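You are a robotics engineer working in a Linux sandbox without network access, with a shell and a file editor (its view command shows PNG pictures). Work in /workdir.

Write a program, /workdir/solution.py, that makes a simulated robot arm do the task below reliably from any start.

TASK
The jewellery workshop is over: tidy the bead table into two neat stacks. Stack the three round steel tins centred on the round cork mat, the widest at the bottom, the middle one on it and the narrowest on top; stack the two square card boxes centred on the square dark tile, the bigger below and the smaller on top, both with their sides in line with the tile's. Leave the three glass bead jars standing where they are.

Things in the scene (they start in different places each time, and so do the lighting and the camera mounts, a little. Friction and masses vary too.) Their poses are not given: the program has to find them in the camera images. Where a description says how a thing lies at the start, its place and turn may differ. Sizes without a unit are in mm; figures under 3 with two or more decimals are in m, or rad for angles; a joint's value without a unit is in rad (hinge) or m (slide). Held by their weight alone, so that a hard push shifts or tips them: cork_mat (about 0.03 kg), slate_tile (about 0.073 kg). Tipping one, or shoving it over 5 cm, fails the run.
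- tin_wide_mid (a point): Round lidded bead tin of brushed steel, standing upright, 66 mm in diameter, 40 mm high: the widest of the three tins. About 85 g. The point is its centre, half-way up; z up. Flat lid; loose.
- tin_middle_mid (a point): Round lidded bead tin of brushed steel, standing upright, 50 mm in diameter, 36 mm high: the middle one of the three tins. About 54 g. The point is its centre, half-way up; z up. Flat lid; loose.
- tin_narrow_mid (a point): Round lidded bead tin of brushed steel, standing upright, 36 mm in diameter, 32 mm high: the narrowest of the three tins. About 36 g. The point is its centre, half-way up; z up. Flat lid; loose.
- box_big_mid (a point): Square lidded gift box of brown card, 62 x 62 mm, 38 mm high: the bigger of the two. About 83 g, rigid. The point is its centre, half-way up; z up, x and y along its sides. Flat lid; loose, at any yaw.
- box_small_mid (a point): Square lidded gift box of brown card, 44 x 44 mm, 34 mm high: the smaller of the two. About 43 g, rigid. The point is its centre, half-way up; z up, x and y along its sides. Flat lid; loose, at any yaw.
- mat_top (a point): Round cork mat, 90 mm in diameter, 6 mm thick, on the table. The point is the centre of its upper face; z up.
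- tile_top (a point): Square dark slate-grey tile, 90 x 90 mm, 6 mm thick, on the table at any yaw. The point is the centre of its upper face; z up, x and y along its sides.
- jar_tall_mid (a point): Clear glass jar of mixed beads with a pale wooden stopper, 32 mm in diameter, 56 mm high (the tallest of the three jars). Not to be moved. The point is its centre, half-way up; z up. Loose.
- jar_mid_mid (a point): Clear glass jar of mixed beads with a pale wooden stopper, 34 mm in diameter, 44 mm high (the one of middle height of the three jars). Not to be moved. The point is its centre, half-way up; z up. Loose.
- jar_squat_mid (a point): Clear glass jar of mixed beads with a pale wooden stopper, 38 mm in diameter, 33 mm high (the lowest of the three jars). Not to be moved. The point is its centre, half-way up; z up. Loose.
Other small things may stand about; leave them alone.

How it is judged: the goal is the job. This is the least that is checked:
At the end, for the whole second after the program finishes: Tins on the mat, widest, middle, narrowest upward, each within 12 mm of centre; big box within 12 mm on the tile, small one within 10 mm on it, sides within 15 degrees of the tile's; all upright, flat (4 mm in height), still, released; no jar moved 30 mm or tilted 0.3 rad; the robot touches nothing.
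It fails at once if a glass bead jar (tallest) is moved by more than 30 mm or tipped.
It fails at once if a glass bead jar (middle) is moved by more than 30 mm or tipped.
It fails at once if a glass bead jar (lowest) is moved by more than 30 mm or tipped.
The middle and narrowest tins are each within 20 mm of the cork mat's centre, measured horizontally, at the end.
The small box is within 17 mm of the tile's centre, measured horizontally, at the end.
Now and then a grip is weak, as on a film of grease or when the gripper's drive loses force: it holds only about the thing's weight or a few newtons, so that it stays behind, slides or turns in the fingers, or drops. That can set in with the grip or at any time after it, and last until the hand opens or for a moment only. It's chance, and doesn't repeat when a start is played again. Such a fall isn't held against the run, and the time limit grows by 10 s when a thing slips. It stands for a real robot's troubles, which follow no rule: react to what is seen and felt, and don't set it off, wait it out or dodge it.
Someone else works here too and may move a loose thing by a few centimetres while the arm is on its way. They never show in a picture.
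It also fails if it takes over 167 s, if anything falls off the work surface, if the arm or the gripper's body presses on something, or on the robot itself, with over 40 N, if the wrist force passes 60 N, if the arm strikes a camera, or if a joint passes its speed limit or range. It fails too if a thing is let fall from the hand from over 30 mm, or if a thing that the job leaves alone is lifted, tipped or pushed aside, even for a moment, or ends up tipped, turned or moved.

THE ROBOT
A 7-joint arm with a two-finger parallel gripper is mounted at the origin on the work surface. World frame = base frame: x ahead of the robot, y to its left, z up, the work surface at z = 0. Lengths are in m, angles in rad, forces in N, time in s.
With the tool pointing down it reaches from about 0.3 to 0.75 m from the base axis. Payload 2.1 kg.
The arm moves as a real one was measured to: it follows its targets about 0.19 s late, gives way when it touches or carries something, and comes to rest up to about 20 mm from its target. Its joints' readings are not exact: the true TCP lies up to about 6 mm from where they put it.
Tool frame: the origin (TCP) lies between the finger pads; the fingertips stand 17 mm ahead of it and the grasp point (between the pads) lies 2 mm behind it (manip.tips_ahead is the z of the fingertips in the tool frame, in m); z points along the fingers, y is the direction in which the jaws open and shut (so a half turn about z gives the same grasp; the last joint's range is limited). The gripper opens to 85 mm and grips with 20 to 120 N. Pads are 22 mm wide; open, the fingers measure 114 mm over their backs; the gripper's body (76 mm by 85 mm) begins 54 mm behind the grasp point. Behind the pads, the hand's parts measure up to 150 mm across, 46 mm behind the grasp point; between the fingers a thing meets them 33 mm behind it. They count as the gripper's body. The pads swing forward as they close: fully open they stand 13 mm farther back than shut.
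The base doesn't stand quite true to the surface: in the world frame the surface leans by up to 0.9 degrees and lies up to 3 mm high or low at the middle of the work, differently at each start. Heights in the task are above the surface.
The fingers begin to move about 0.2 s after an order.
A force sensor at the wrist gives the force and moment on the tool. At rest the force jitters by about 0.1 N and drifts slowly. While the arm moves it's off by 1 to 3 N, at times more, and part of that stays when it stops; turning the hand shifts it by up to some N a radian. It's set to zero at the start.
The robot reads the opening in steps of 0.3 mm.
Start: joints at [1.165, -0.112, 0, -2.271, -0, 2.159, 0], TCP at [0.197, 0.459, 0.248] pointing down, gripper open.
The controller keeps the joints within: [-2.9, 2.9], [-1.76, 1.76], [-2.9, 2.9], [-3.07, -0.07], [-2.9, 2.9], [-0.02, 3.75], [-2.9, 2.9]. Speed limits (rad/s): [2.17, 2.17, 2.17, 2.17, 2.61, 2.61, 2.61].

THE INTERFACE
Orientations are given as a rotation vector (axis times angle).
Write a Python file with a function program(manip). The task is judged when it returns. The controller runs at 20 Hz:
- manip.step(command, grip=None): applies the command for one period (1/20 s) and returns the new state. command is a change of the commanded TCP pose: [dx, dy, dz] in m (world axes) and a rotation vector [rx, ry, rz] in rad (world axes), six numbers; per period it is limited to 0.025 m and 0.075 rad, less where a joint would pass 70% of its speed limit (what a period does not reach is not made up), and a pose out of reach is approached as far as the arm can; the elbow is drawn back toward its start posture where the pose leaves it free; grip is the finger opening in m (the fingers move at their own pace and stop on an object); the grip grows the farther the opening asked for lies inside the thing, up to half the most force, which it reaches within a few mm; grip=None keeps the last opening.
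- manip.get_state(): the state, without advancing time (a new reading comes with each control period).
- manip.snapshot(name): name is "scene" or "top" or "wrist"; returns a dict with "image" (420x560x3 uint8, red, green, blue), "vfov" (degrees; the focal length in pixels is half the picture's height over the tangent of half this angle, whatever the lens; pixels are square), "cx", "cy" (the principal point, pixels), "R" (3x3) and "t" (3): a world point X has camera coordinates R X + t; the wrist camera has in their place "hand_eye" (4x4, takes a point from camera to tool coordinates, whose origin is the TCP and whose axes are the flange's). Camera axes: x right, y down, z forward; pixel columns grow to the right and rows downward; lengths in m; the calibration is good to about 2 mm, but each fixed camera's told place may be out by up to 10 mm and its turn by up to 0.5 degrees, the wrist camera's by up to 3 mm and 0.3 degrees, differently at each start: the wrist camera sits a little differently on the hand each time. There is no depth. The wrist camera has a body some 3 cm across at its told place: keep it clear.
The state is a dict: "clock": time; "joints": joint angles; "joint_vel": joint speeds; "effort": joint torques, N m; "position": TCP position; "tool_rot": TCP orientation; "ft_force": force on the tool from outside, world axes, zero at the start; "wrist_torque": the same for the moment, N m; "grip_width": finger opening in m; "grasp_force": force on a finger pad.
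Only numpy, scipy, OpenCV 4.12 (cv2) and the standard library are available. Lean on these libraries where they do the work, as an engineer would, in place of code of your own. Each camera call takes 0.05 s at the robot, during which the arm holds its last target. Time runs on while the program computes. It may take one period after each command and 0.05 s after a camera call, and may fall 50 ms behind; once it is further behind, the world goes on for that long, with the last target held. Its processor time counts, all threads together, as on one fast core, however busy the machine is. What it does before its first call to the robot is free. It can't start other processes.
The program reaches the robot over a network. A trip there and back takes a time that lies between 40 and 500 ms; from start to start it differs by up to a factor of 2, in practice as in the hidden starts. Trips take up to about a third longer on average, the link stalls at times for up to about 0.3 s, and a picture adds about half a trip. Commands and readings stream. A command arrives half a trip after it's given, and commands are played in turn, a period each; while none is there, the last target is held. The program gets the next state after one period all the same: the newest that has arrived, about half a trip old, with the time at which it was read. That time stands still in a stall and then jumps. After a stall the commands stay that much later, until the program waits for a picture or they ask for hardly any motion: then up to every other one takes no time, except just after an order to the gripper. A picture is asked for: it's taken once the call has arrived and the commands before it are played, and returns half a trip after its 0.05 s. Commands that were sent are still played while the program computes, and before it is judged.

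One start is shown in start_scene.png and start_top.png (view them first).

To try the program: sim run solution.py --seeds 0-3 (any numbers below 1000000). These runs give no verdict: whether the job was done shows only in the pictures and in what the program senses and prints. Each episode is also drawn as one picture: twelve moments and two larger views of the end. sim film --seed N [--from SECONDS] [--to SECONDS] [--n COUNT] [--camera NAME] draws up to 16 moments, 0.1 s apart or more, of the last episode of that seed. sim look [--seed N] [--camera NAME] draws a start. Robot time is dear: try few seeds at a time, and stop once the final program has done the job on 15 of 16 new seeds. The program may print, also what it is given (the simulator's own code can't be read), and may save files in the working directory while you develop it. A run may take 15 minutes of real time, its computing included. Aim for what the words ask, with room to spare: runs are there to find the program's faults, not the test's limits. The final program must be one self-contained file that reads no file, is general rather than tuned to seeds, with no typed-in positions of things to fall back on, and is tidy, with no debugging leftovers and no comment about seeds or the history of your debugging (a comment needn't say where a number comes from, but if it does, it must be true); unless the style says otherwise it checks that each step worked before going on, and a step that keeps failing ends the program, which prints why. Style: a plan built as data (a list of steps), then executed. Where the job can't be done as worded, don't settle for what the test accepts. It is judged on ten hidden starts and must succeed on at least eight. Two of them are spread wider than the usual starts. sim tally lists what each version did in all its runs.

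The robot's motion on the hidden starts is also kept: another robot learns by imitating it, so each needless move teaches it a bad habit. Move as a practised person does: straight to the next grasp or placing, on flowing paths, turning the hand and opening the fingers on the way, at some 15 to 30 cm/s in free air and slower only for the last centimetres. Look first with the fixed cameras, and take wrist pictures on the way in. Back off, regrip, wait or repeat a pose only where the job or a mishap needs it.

View /workdir/start_scene.png

View /workdir/start_top.png

```bash
cd /workdir; ls -la; sim --help; sim run --help; sim look --help; sim film --help; nproc; python3 -c "import cv2,scipy,numpy;print(cv2.__version__,scipy.__version__,numpy.__version__)"; python3 -c "import matplotlib"
```

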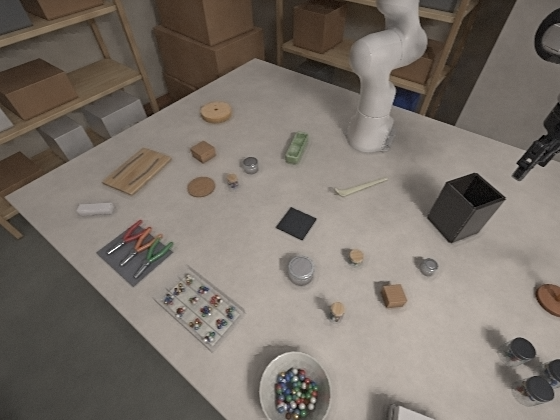

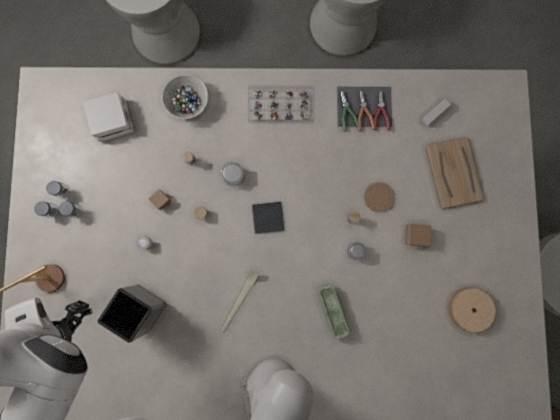

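```text
total 616
drwxr-xr-x  3 agent agent   4096 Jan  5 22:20 .
drwxr-xr-x 23 root  root    4096 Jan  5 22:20 ..
drwxr-xr-x  2 agent agent   4096 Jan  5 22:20 pics
-rw-r--r--  1 agent agent 317984 Jan  1  1970 start_scene.png
-rw-r--r--  1 agent agent 296570 Jan  1  1970 start_top.png
usage: sim [-h] {run,look,film,tally} ...

positional arguments:
  {run,look,film,tally}

options:
  -h, --help            show this help message and exit
usage: sim run [-h] [--seeds SEEDS] [--film] program

positional arguments:
  program

options:
  -h, --help     show this help message and exit
  --seeds SEEDS
  --film
usage: sim look [-h] [--seed SEED] [--camera CAMERA]

options:
  -h, --help       show this help message and exit
  --seed SEED
  --camera CAMERA
usage: sim film [-h] [--seed SEED] [--from START] [--to STOP] [--n N]
                [--camera CAMERA]

options:
  -h, --help       show this help message and exit
  --seed SEED
  --from START
  --to STOP
  --n N
  --camera CAMERA
4
4.12.0 1.16.1 2.3.5
Traceback (most recent call last):
  File "<string>", line 1, in <module>
    import matplotlib
ModuleNotFoundError: No module named 'matplotlib'
```

```bash
cd /workdir; mkdir -p data; cat > grab.py <<'E'
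import pickle, time, numpy as np, os
def program(manip):
    d={n:manip.snapshot(n) for n in ("top","scene","wrist")}
    d['state']=manip.get_state()
    d['top2']=manip.snapshot('top')
    key="%08.5f"%abs(d['top']['t'][0]+d['scene']['t'][0])
    pickle.dump(d,open("/workdir/data/s_%s.pkl"%key,"wb"))
    np.set_printoptions(precision=4,suppress=True)
    print("KEY",key)
    for n in ("top","scene","wrist"):
        print(n,{k:v for k,v in d[n].items() if k!='image'})
    print(d['state'],manip.tips_ahead, [a for a in dir(manip) if not a.startswith('_')])
E
time sim run grab.py --seeds 0-1; ls data pics; sim look --seed 2; sim tally
```

```text
seed 0: ran (2.47 s)
  peaks (forces smoothed over 0.04 s; joint_speed as a share of its limit): {'wrist_N': 0.04, 'joint_speed': 0.0}
  printed:
    KEY 00.28902
    top {'vfov': 54.10109607532643, 'cx': 275.77352253212314, 'cy': 211.1369139905377, 'R': array([[-0.0102, -0.9999, -0.0068],
           [-0.9926,  0.0109, -0.121 ],
           [ 0.121 ,  0.0055, -0.9926]]), 't': array([-0.0175,  0.5092,  1.1576])}
    scene {'vfov': 68.87632576808207, 'cx': 281.92305961188504, 'cy': 208.51042606253054, 'R': array([[-0.6179,  0.7861,  0.0176],
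           [ 0.6018,  0.4872, -0.6329],
           [-0.5061, -0.3804, -0.7741]]), 't': array([ 0.3065, -0.2582,  1.177 ])}
    wrist {'vfov': 63.79305718610091, 'cx': 281.8520661086855, 'cy': 208.20588529628662, 'hand_eye': array([[ 0.0004,  0.9549,  0.297 , -0.0769],
           [-1.    ,  0.0003,  0.0003, -0.0102],
           [ 0.0002, -0.297 ,  0.9549, -0.1254],
           [ 0.    ,  0.    ,  0.    ,  1.    ]])}
    {'clock': 0.8, 'joints': array([ 1.165 , -0.1085, -0.    , -2.271 ,  0.    ,  2.1594, -0.    ]), 'joint_vel': array([-0.0004, -0.0014, -0.0005, -0.0013,  0.0008, -0.0015,  0.0009]), 'effort': array([ -0.0804, -26.7956,  -0.2221,  22.6971,   0.5564,   2.5022,
             0.02  ]), 'position': array([0.1973, 0.4591, 0.2467]), 'tool_rot': array([ 2.6221,  1.7273, -0.0042]), 'ft_force': array([-0.1111,  0.0226,  0.1191]), 'wrist_torque': array([-0.0002, -0.004 , -0.001 ]), 'grasp_force': 0.0, 'grip_width': 0.085272} 0.017 ['MotionError', 'get_state', 'snapshot', 'step', 'tips_ahead']
seed 1: ran (2.42 s)
  peaks (forces smoothed over 0.04 s; joint_speed as a share of its limit): {'wrist_N': 0.04, 'joint_speed': 0.0}
  printed:
    KEY 00.29224
    top {'vfov': 54.10109607532643, 'cx': 275.77352253212314, 'cy': 211.1369139905377, 'R': array([[-0.02  , -0.9998, -0.005 ],
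           [-0.9928,  0.0204, -0.1182],
           [ 0.1183,  0.0026, -0.993 ]]), 't': array([0.007 , 0.5002, 1.1766])}
    scene {'vfov': 68.87632576808207, 'cx': 281.92305961188504, 'cy': 208.51042606253054, 'R': array([[-0.5813,  0.8136,  0.0136],
           [ 0.6131,  0.4489, -0.6501],
           [-0.535 , -0.3695, -0.7597]]), 't': array([ 0.2852, -0.28  ,  1.1511])}
    wrist {'vfov': 63.79305718610091, 'cx': 281.8520661086855, 'cy': 208.20588529628662, 'hand_eye': array([[ 0.0004,  0.9549,  0.297 , -0.0769],
           [-1.    ,  0.0003,  0.0003, -0.0102],
           [ 0.0002, -0.297 ,  0.9549, -0.1254],
           [ 0.    ,  0.    ,  0.    ,  1.    ]])}
    {'clock': 0.7417, 'joints': array([ 1.165 , -0.1084,  0.    , -2.271 ,  0.    ,  2.1594, -0.    ]), 'joint_vel': array([-0.0016, -0.0022, -0.0025, -0.0004,  0.0006, -0.0005,  0.0014]), 'effort': array([ -0.3254, -26.5005,  -0.4405,  22.7627,   0.575 ,   2.5619,
             0.016 ]), 'position': array([0.1973, 0.4591, 0.2467]), 'tool_rot': array([ 2.622 ,  1.7273, -0.0042]), 'ft_force': array([ 0.0141, -0.0734,  0.1058]), 'wrist_torque': array([-0.0033,  0.0016, -0.0055]), 'grasp_force': 0.0, 'grip_width': 0.085272} 0.017 ['MotionError', 'get_state', 'snapshot', 'step', 'tips_ahead']
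2 run
data:
s_00.28902.pkl
s_00.29224.pkl

pics:
picture: /workdir/pics/look_1.png
version 1, grab.py: 2 runs, on seeds 0-1; peak wrist force 0 N, highest fall 0 mm, largest shift of a thing to be left alone 0 mm
The program as it stands hasn't run.

real	0m4.547s
user	0m0.019s
sys	0m0.009s
```

```bash
cd /workdir; ls -la . pics data; python3 -c "
import pickle,cv2,glob,numpy as np
for i,f in enumerate(sorted(glob.glob('data/s_*'))):
    d=pickle.load(open(f,'rb'))
    im=[cv2.resize(d[n]['image'][...,::-1],None,fx=1.7,fy=1.7,interpolation=cv2.INTER_CUBIC) for n in ('top','scene','wrist')]
    im.append(cv2.resize(d['top']['image'][90:360,100:460,::-1],im[0].shape[1::-1],interpolation=cv2.INTER_CUBIC))
    cv2.imwrite('v%d.png'%i,np.vstack([np.hstack(im[:2]),np.hstack(im[2:])]))
    print(np.std(d['top']['image'].astype(float)-d['top2']['image'])/1.41)
"
```

View /workdir/v0.png

View /workdir/v1.png

View /workdir/pics/look_1.png

```text
.:
total 624
drwxr-xr-x  4 agent agent   4096 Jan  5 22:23 .
drwxr-xr-x 23 root  root    4096 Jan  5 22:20 ..
drwxr-xr-x  2 agent agent   4096 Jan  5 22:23 data
-rw-r--r--  1 agent agent    564 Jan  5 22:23 grab.py
drwxr-xr-x  2 agent agent   4096 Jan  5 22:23 pics
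-rw-r--r--  1 agent agent 317984 Jan  1  1970 start_scene.png
-rw-r--r--  1 agent agent 296570 Jan  1  1970 start_top.png

data:
total 5528
drwxr-xr-x 2 agent agent    4096 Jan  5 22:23 .
drwxr-xr-x 4 agent agent    4096 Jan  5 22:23 ..
-rw-r--r-- 1 agent agent 2824239 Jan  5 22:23 s_00.28902.pkl
-rw-r--r-- 1 agent agent 2824239 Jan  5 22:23 s_00.29224.pkl

pics:
total 320
drwxr-xr-x 2 agent agent   4096 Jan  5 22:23 .
drwxr-xr-x 4 agent agent   4096 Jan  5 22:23 ..
-rw-r--r-- 1 agent agent 315539 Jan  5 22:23 look_1.png
1.956768191973305
1.9830865175949421
```

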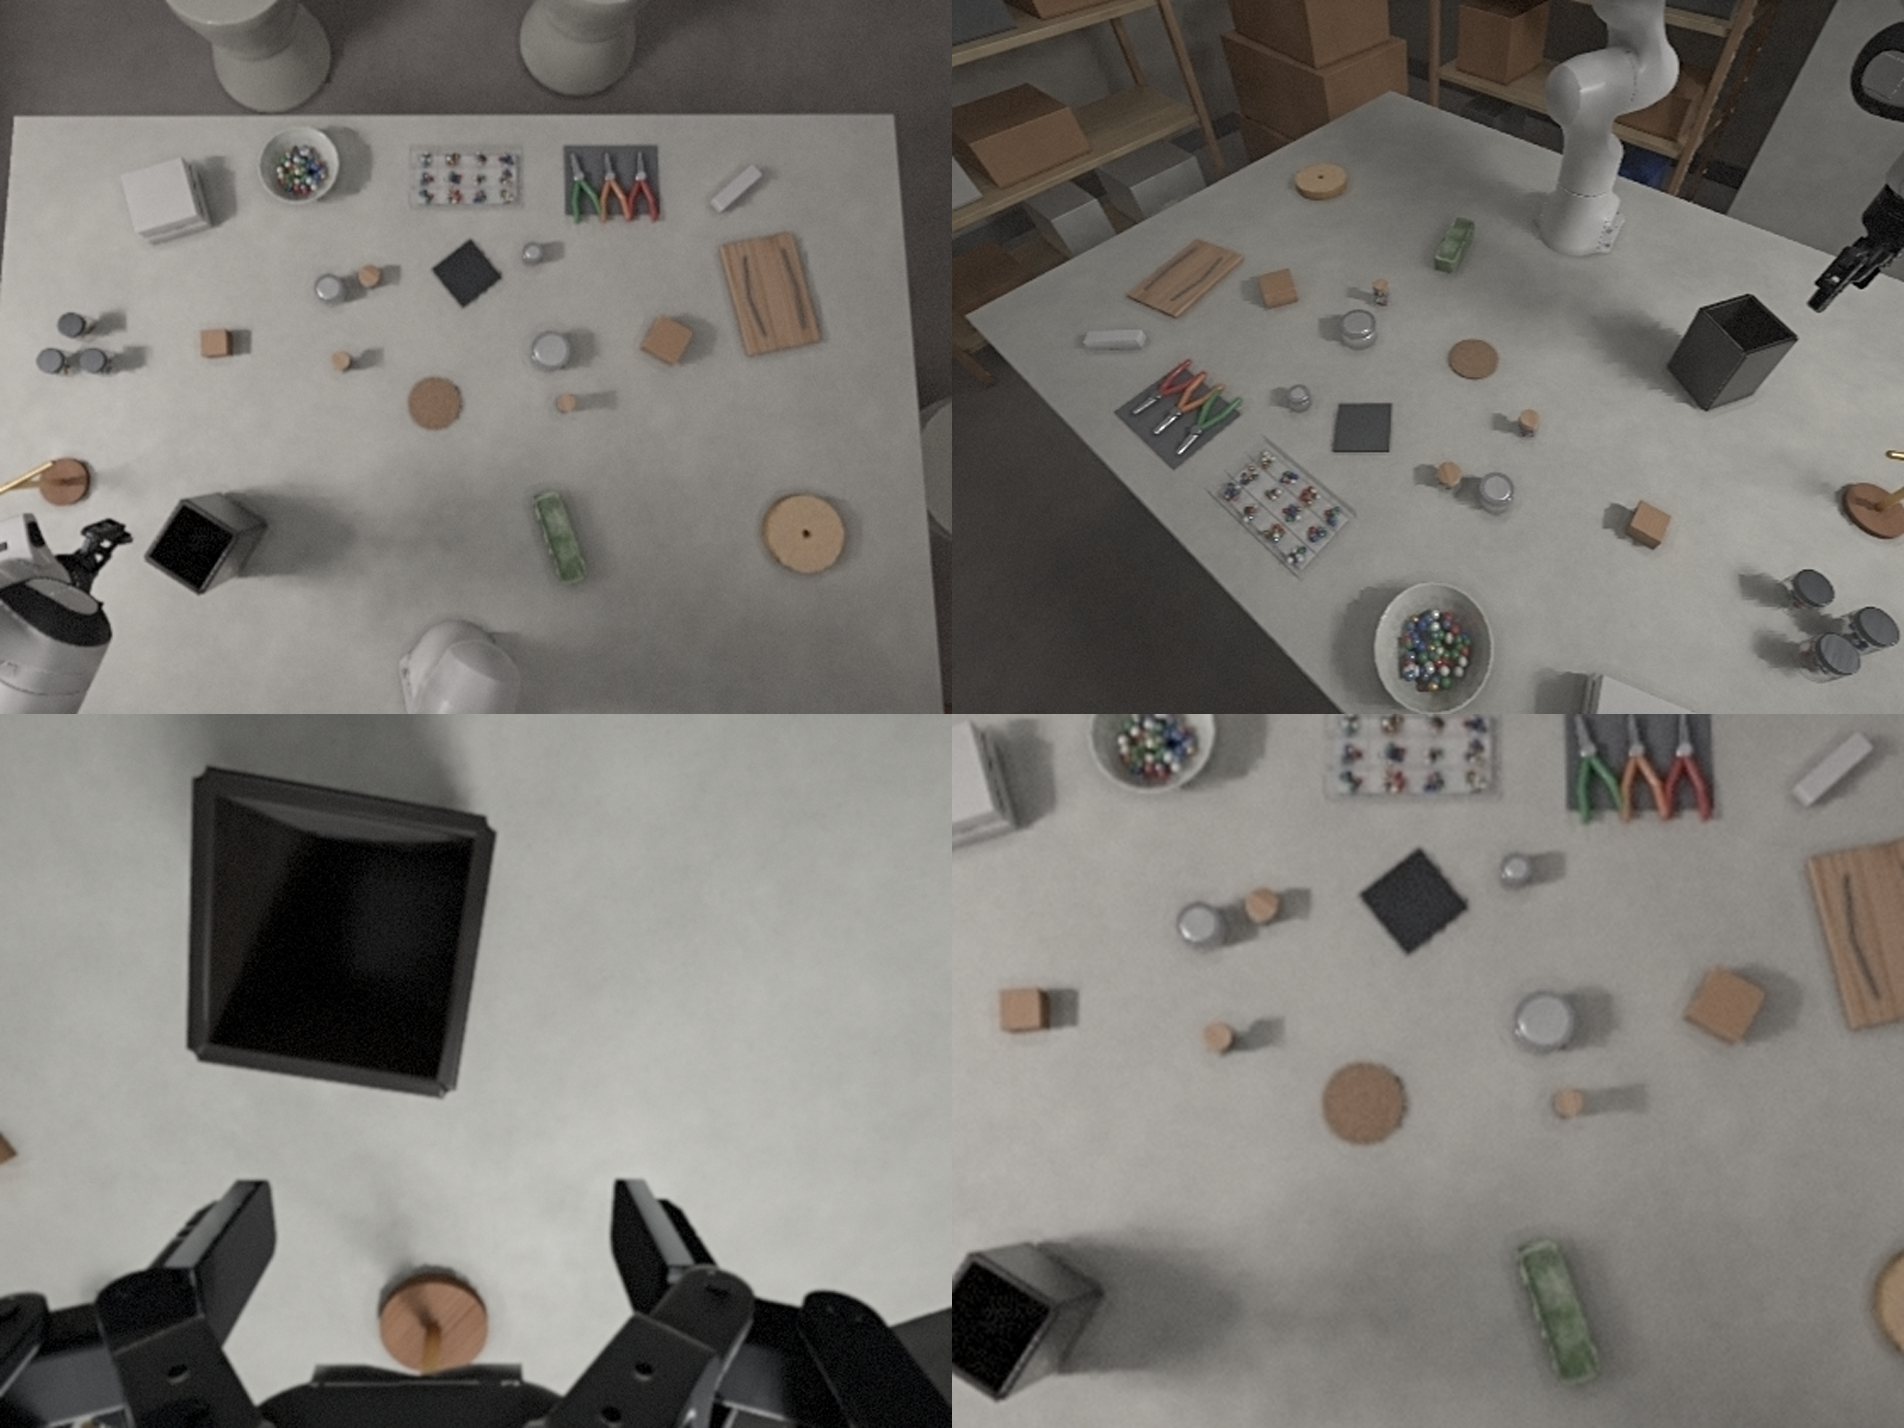

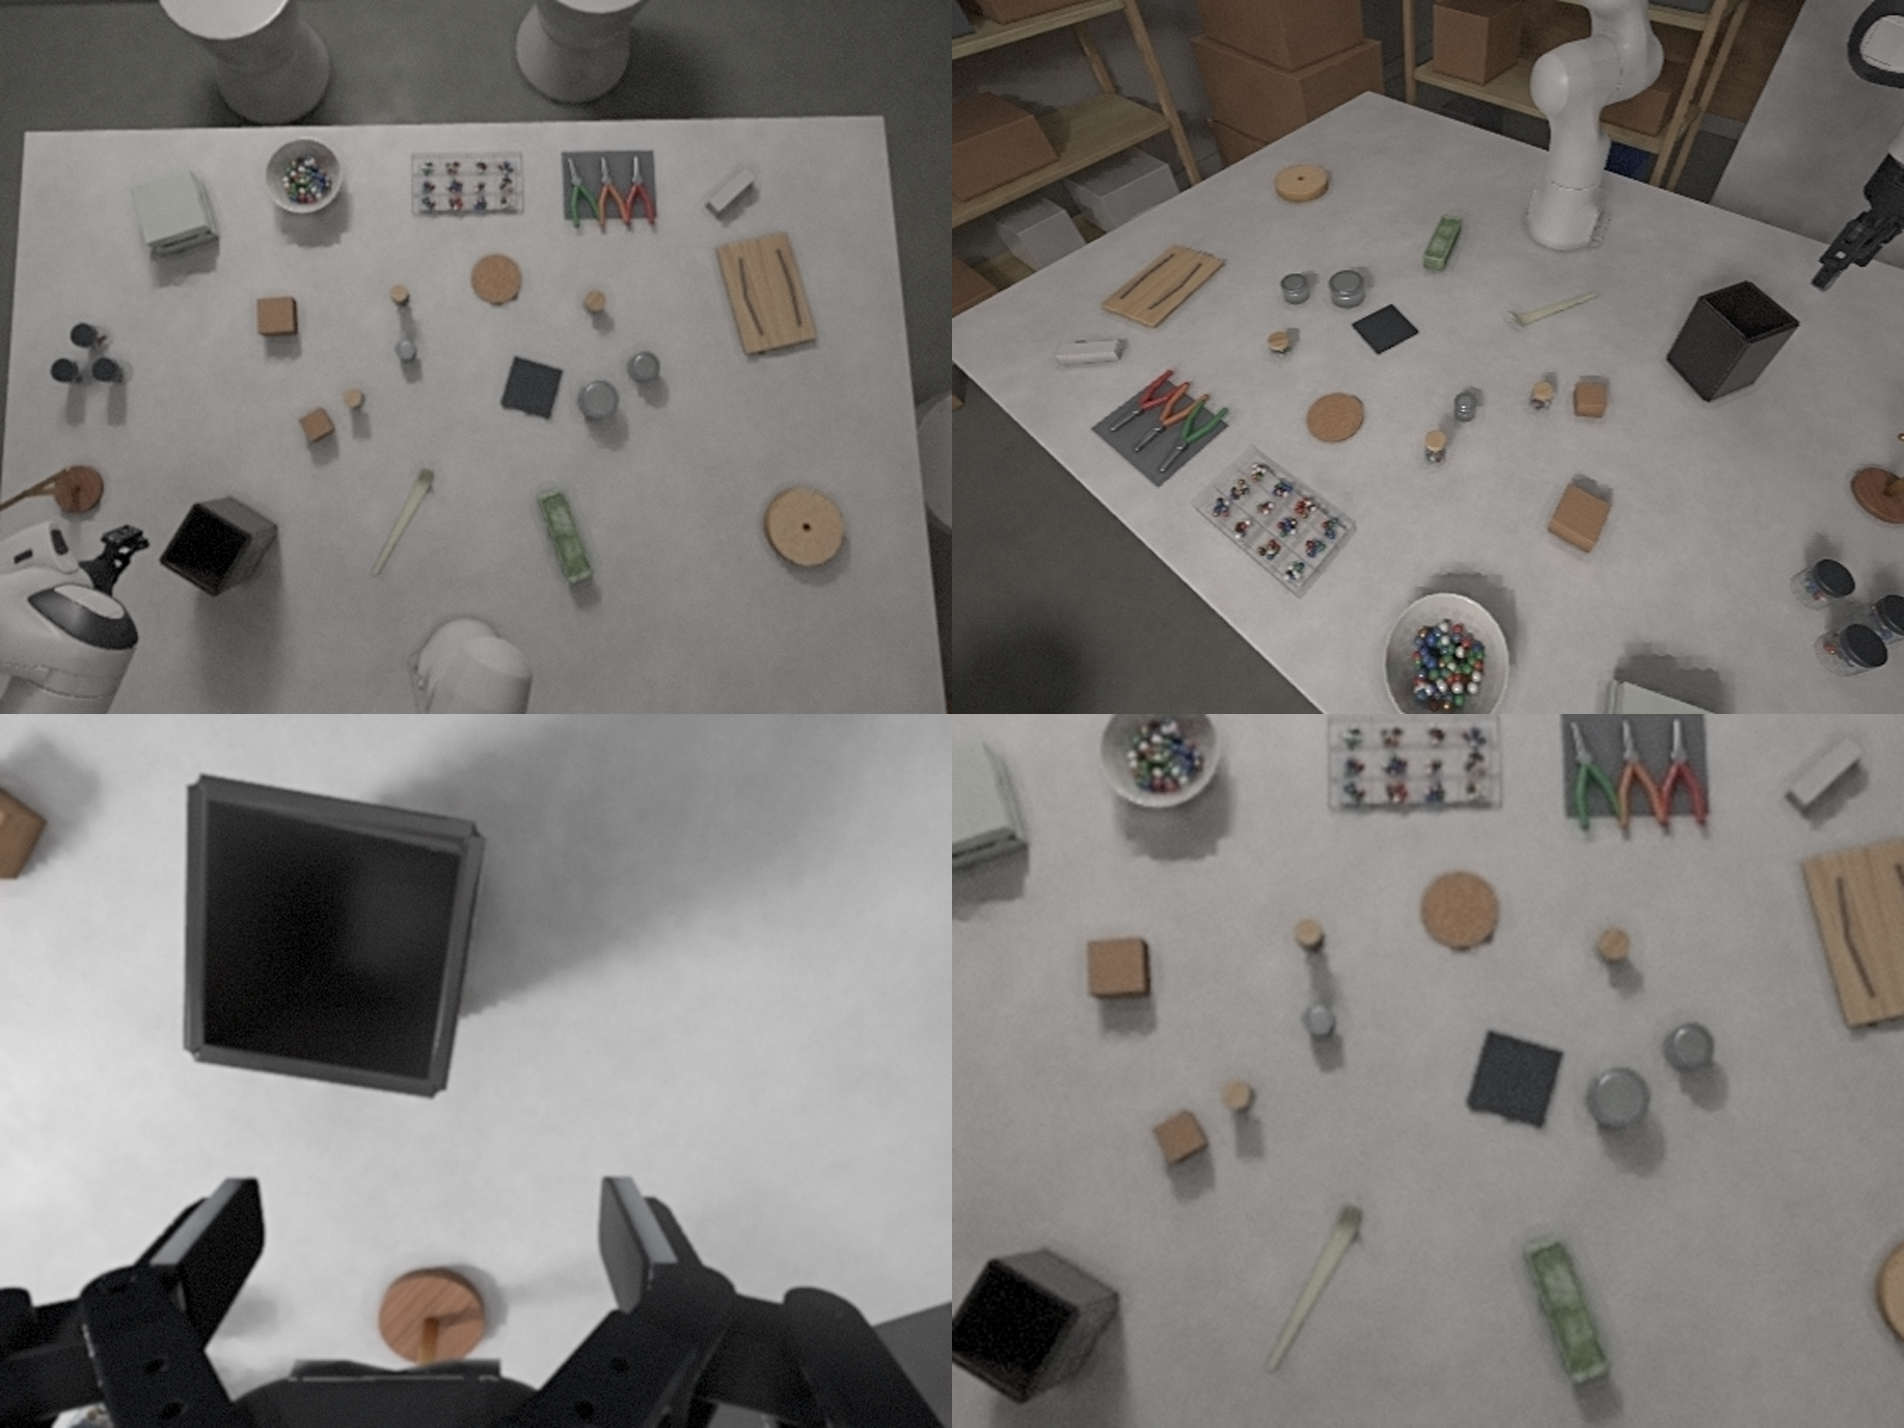

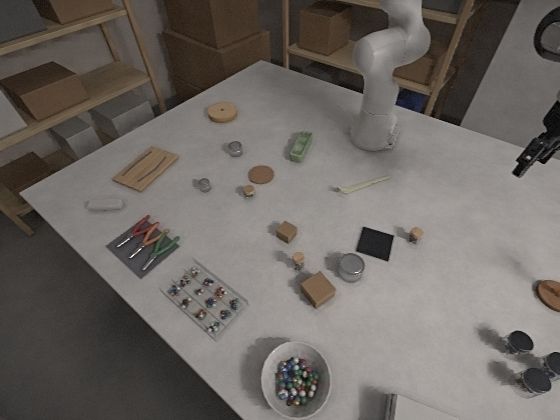

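```bash
cd /workdir; mv data/s_00.28902.pkl data/st0.pkl; mv data/s_00.29224.pkl data/st1.pkl
for s in $(seq 2 13); do sim run grab.py --seeds $s | grep -E "^seed"; mv data/s_*.pkl data/st$s.pkl; done
cat > rect.py <<'E'
import pickle,cv2,numpy as np
def rect(s,z,res=0.002):
    f=210/np.tan(np.radians(s['vfov'])/2)
    xs=np.arange(0.85,0.1,-res); ys=np.arange(0.6,-0.6,-res)
    X,Y=np.meshgrid(xs,ys,indexing='ij')
    P=np.stack([X,Y,0*X+z],-1)@s['R'].T+s['t']
    return cv2.remap(s['image'],(f*P[...,0]/P[...,2]+s['cx']).astype('f4'),(f*P[...,1]/P[...,2]+s['cy']).astype('f4'),cv2.INTER_CUBIC)
for n in('top','scene'):
    ims=[rect(pickle.load(open('data/st%d.pkl'%i,'rb'))[n],0.02)[...,::-1] for i in range(2,14)]
    cv2.imwrite('r_%s.png'%n,np.vstack([np.hstack(ims[i:i+3]) for i in range(0,12,3)]))
E
python3 rect.py
```

View /workdir/r_top.png

View /workdir/r_scene.png

```text
seed 2: ran (2.46 s)
seed 3: ran (2.31 s)
seed 4: ran (2.37 s)
seed 5: ran (2.2 s)
seed 6: ran (2.29 s)
seed 7: ran (2.15 s)
seed 8: ran (2.4 s)
seed 9: ran (2.19 s)
seed 10: ran (2.23 s)
seed 11: ran (2.02 s)
seed 12: ran (2.33 s)
seed 13: ran (2.07 s)
```

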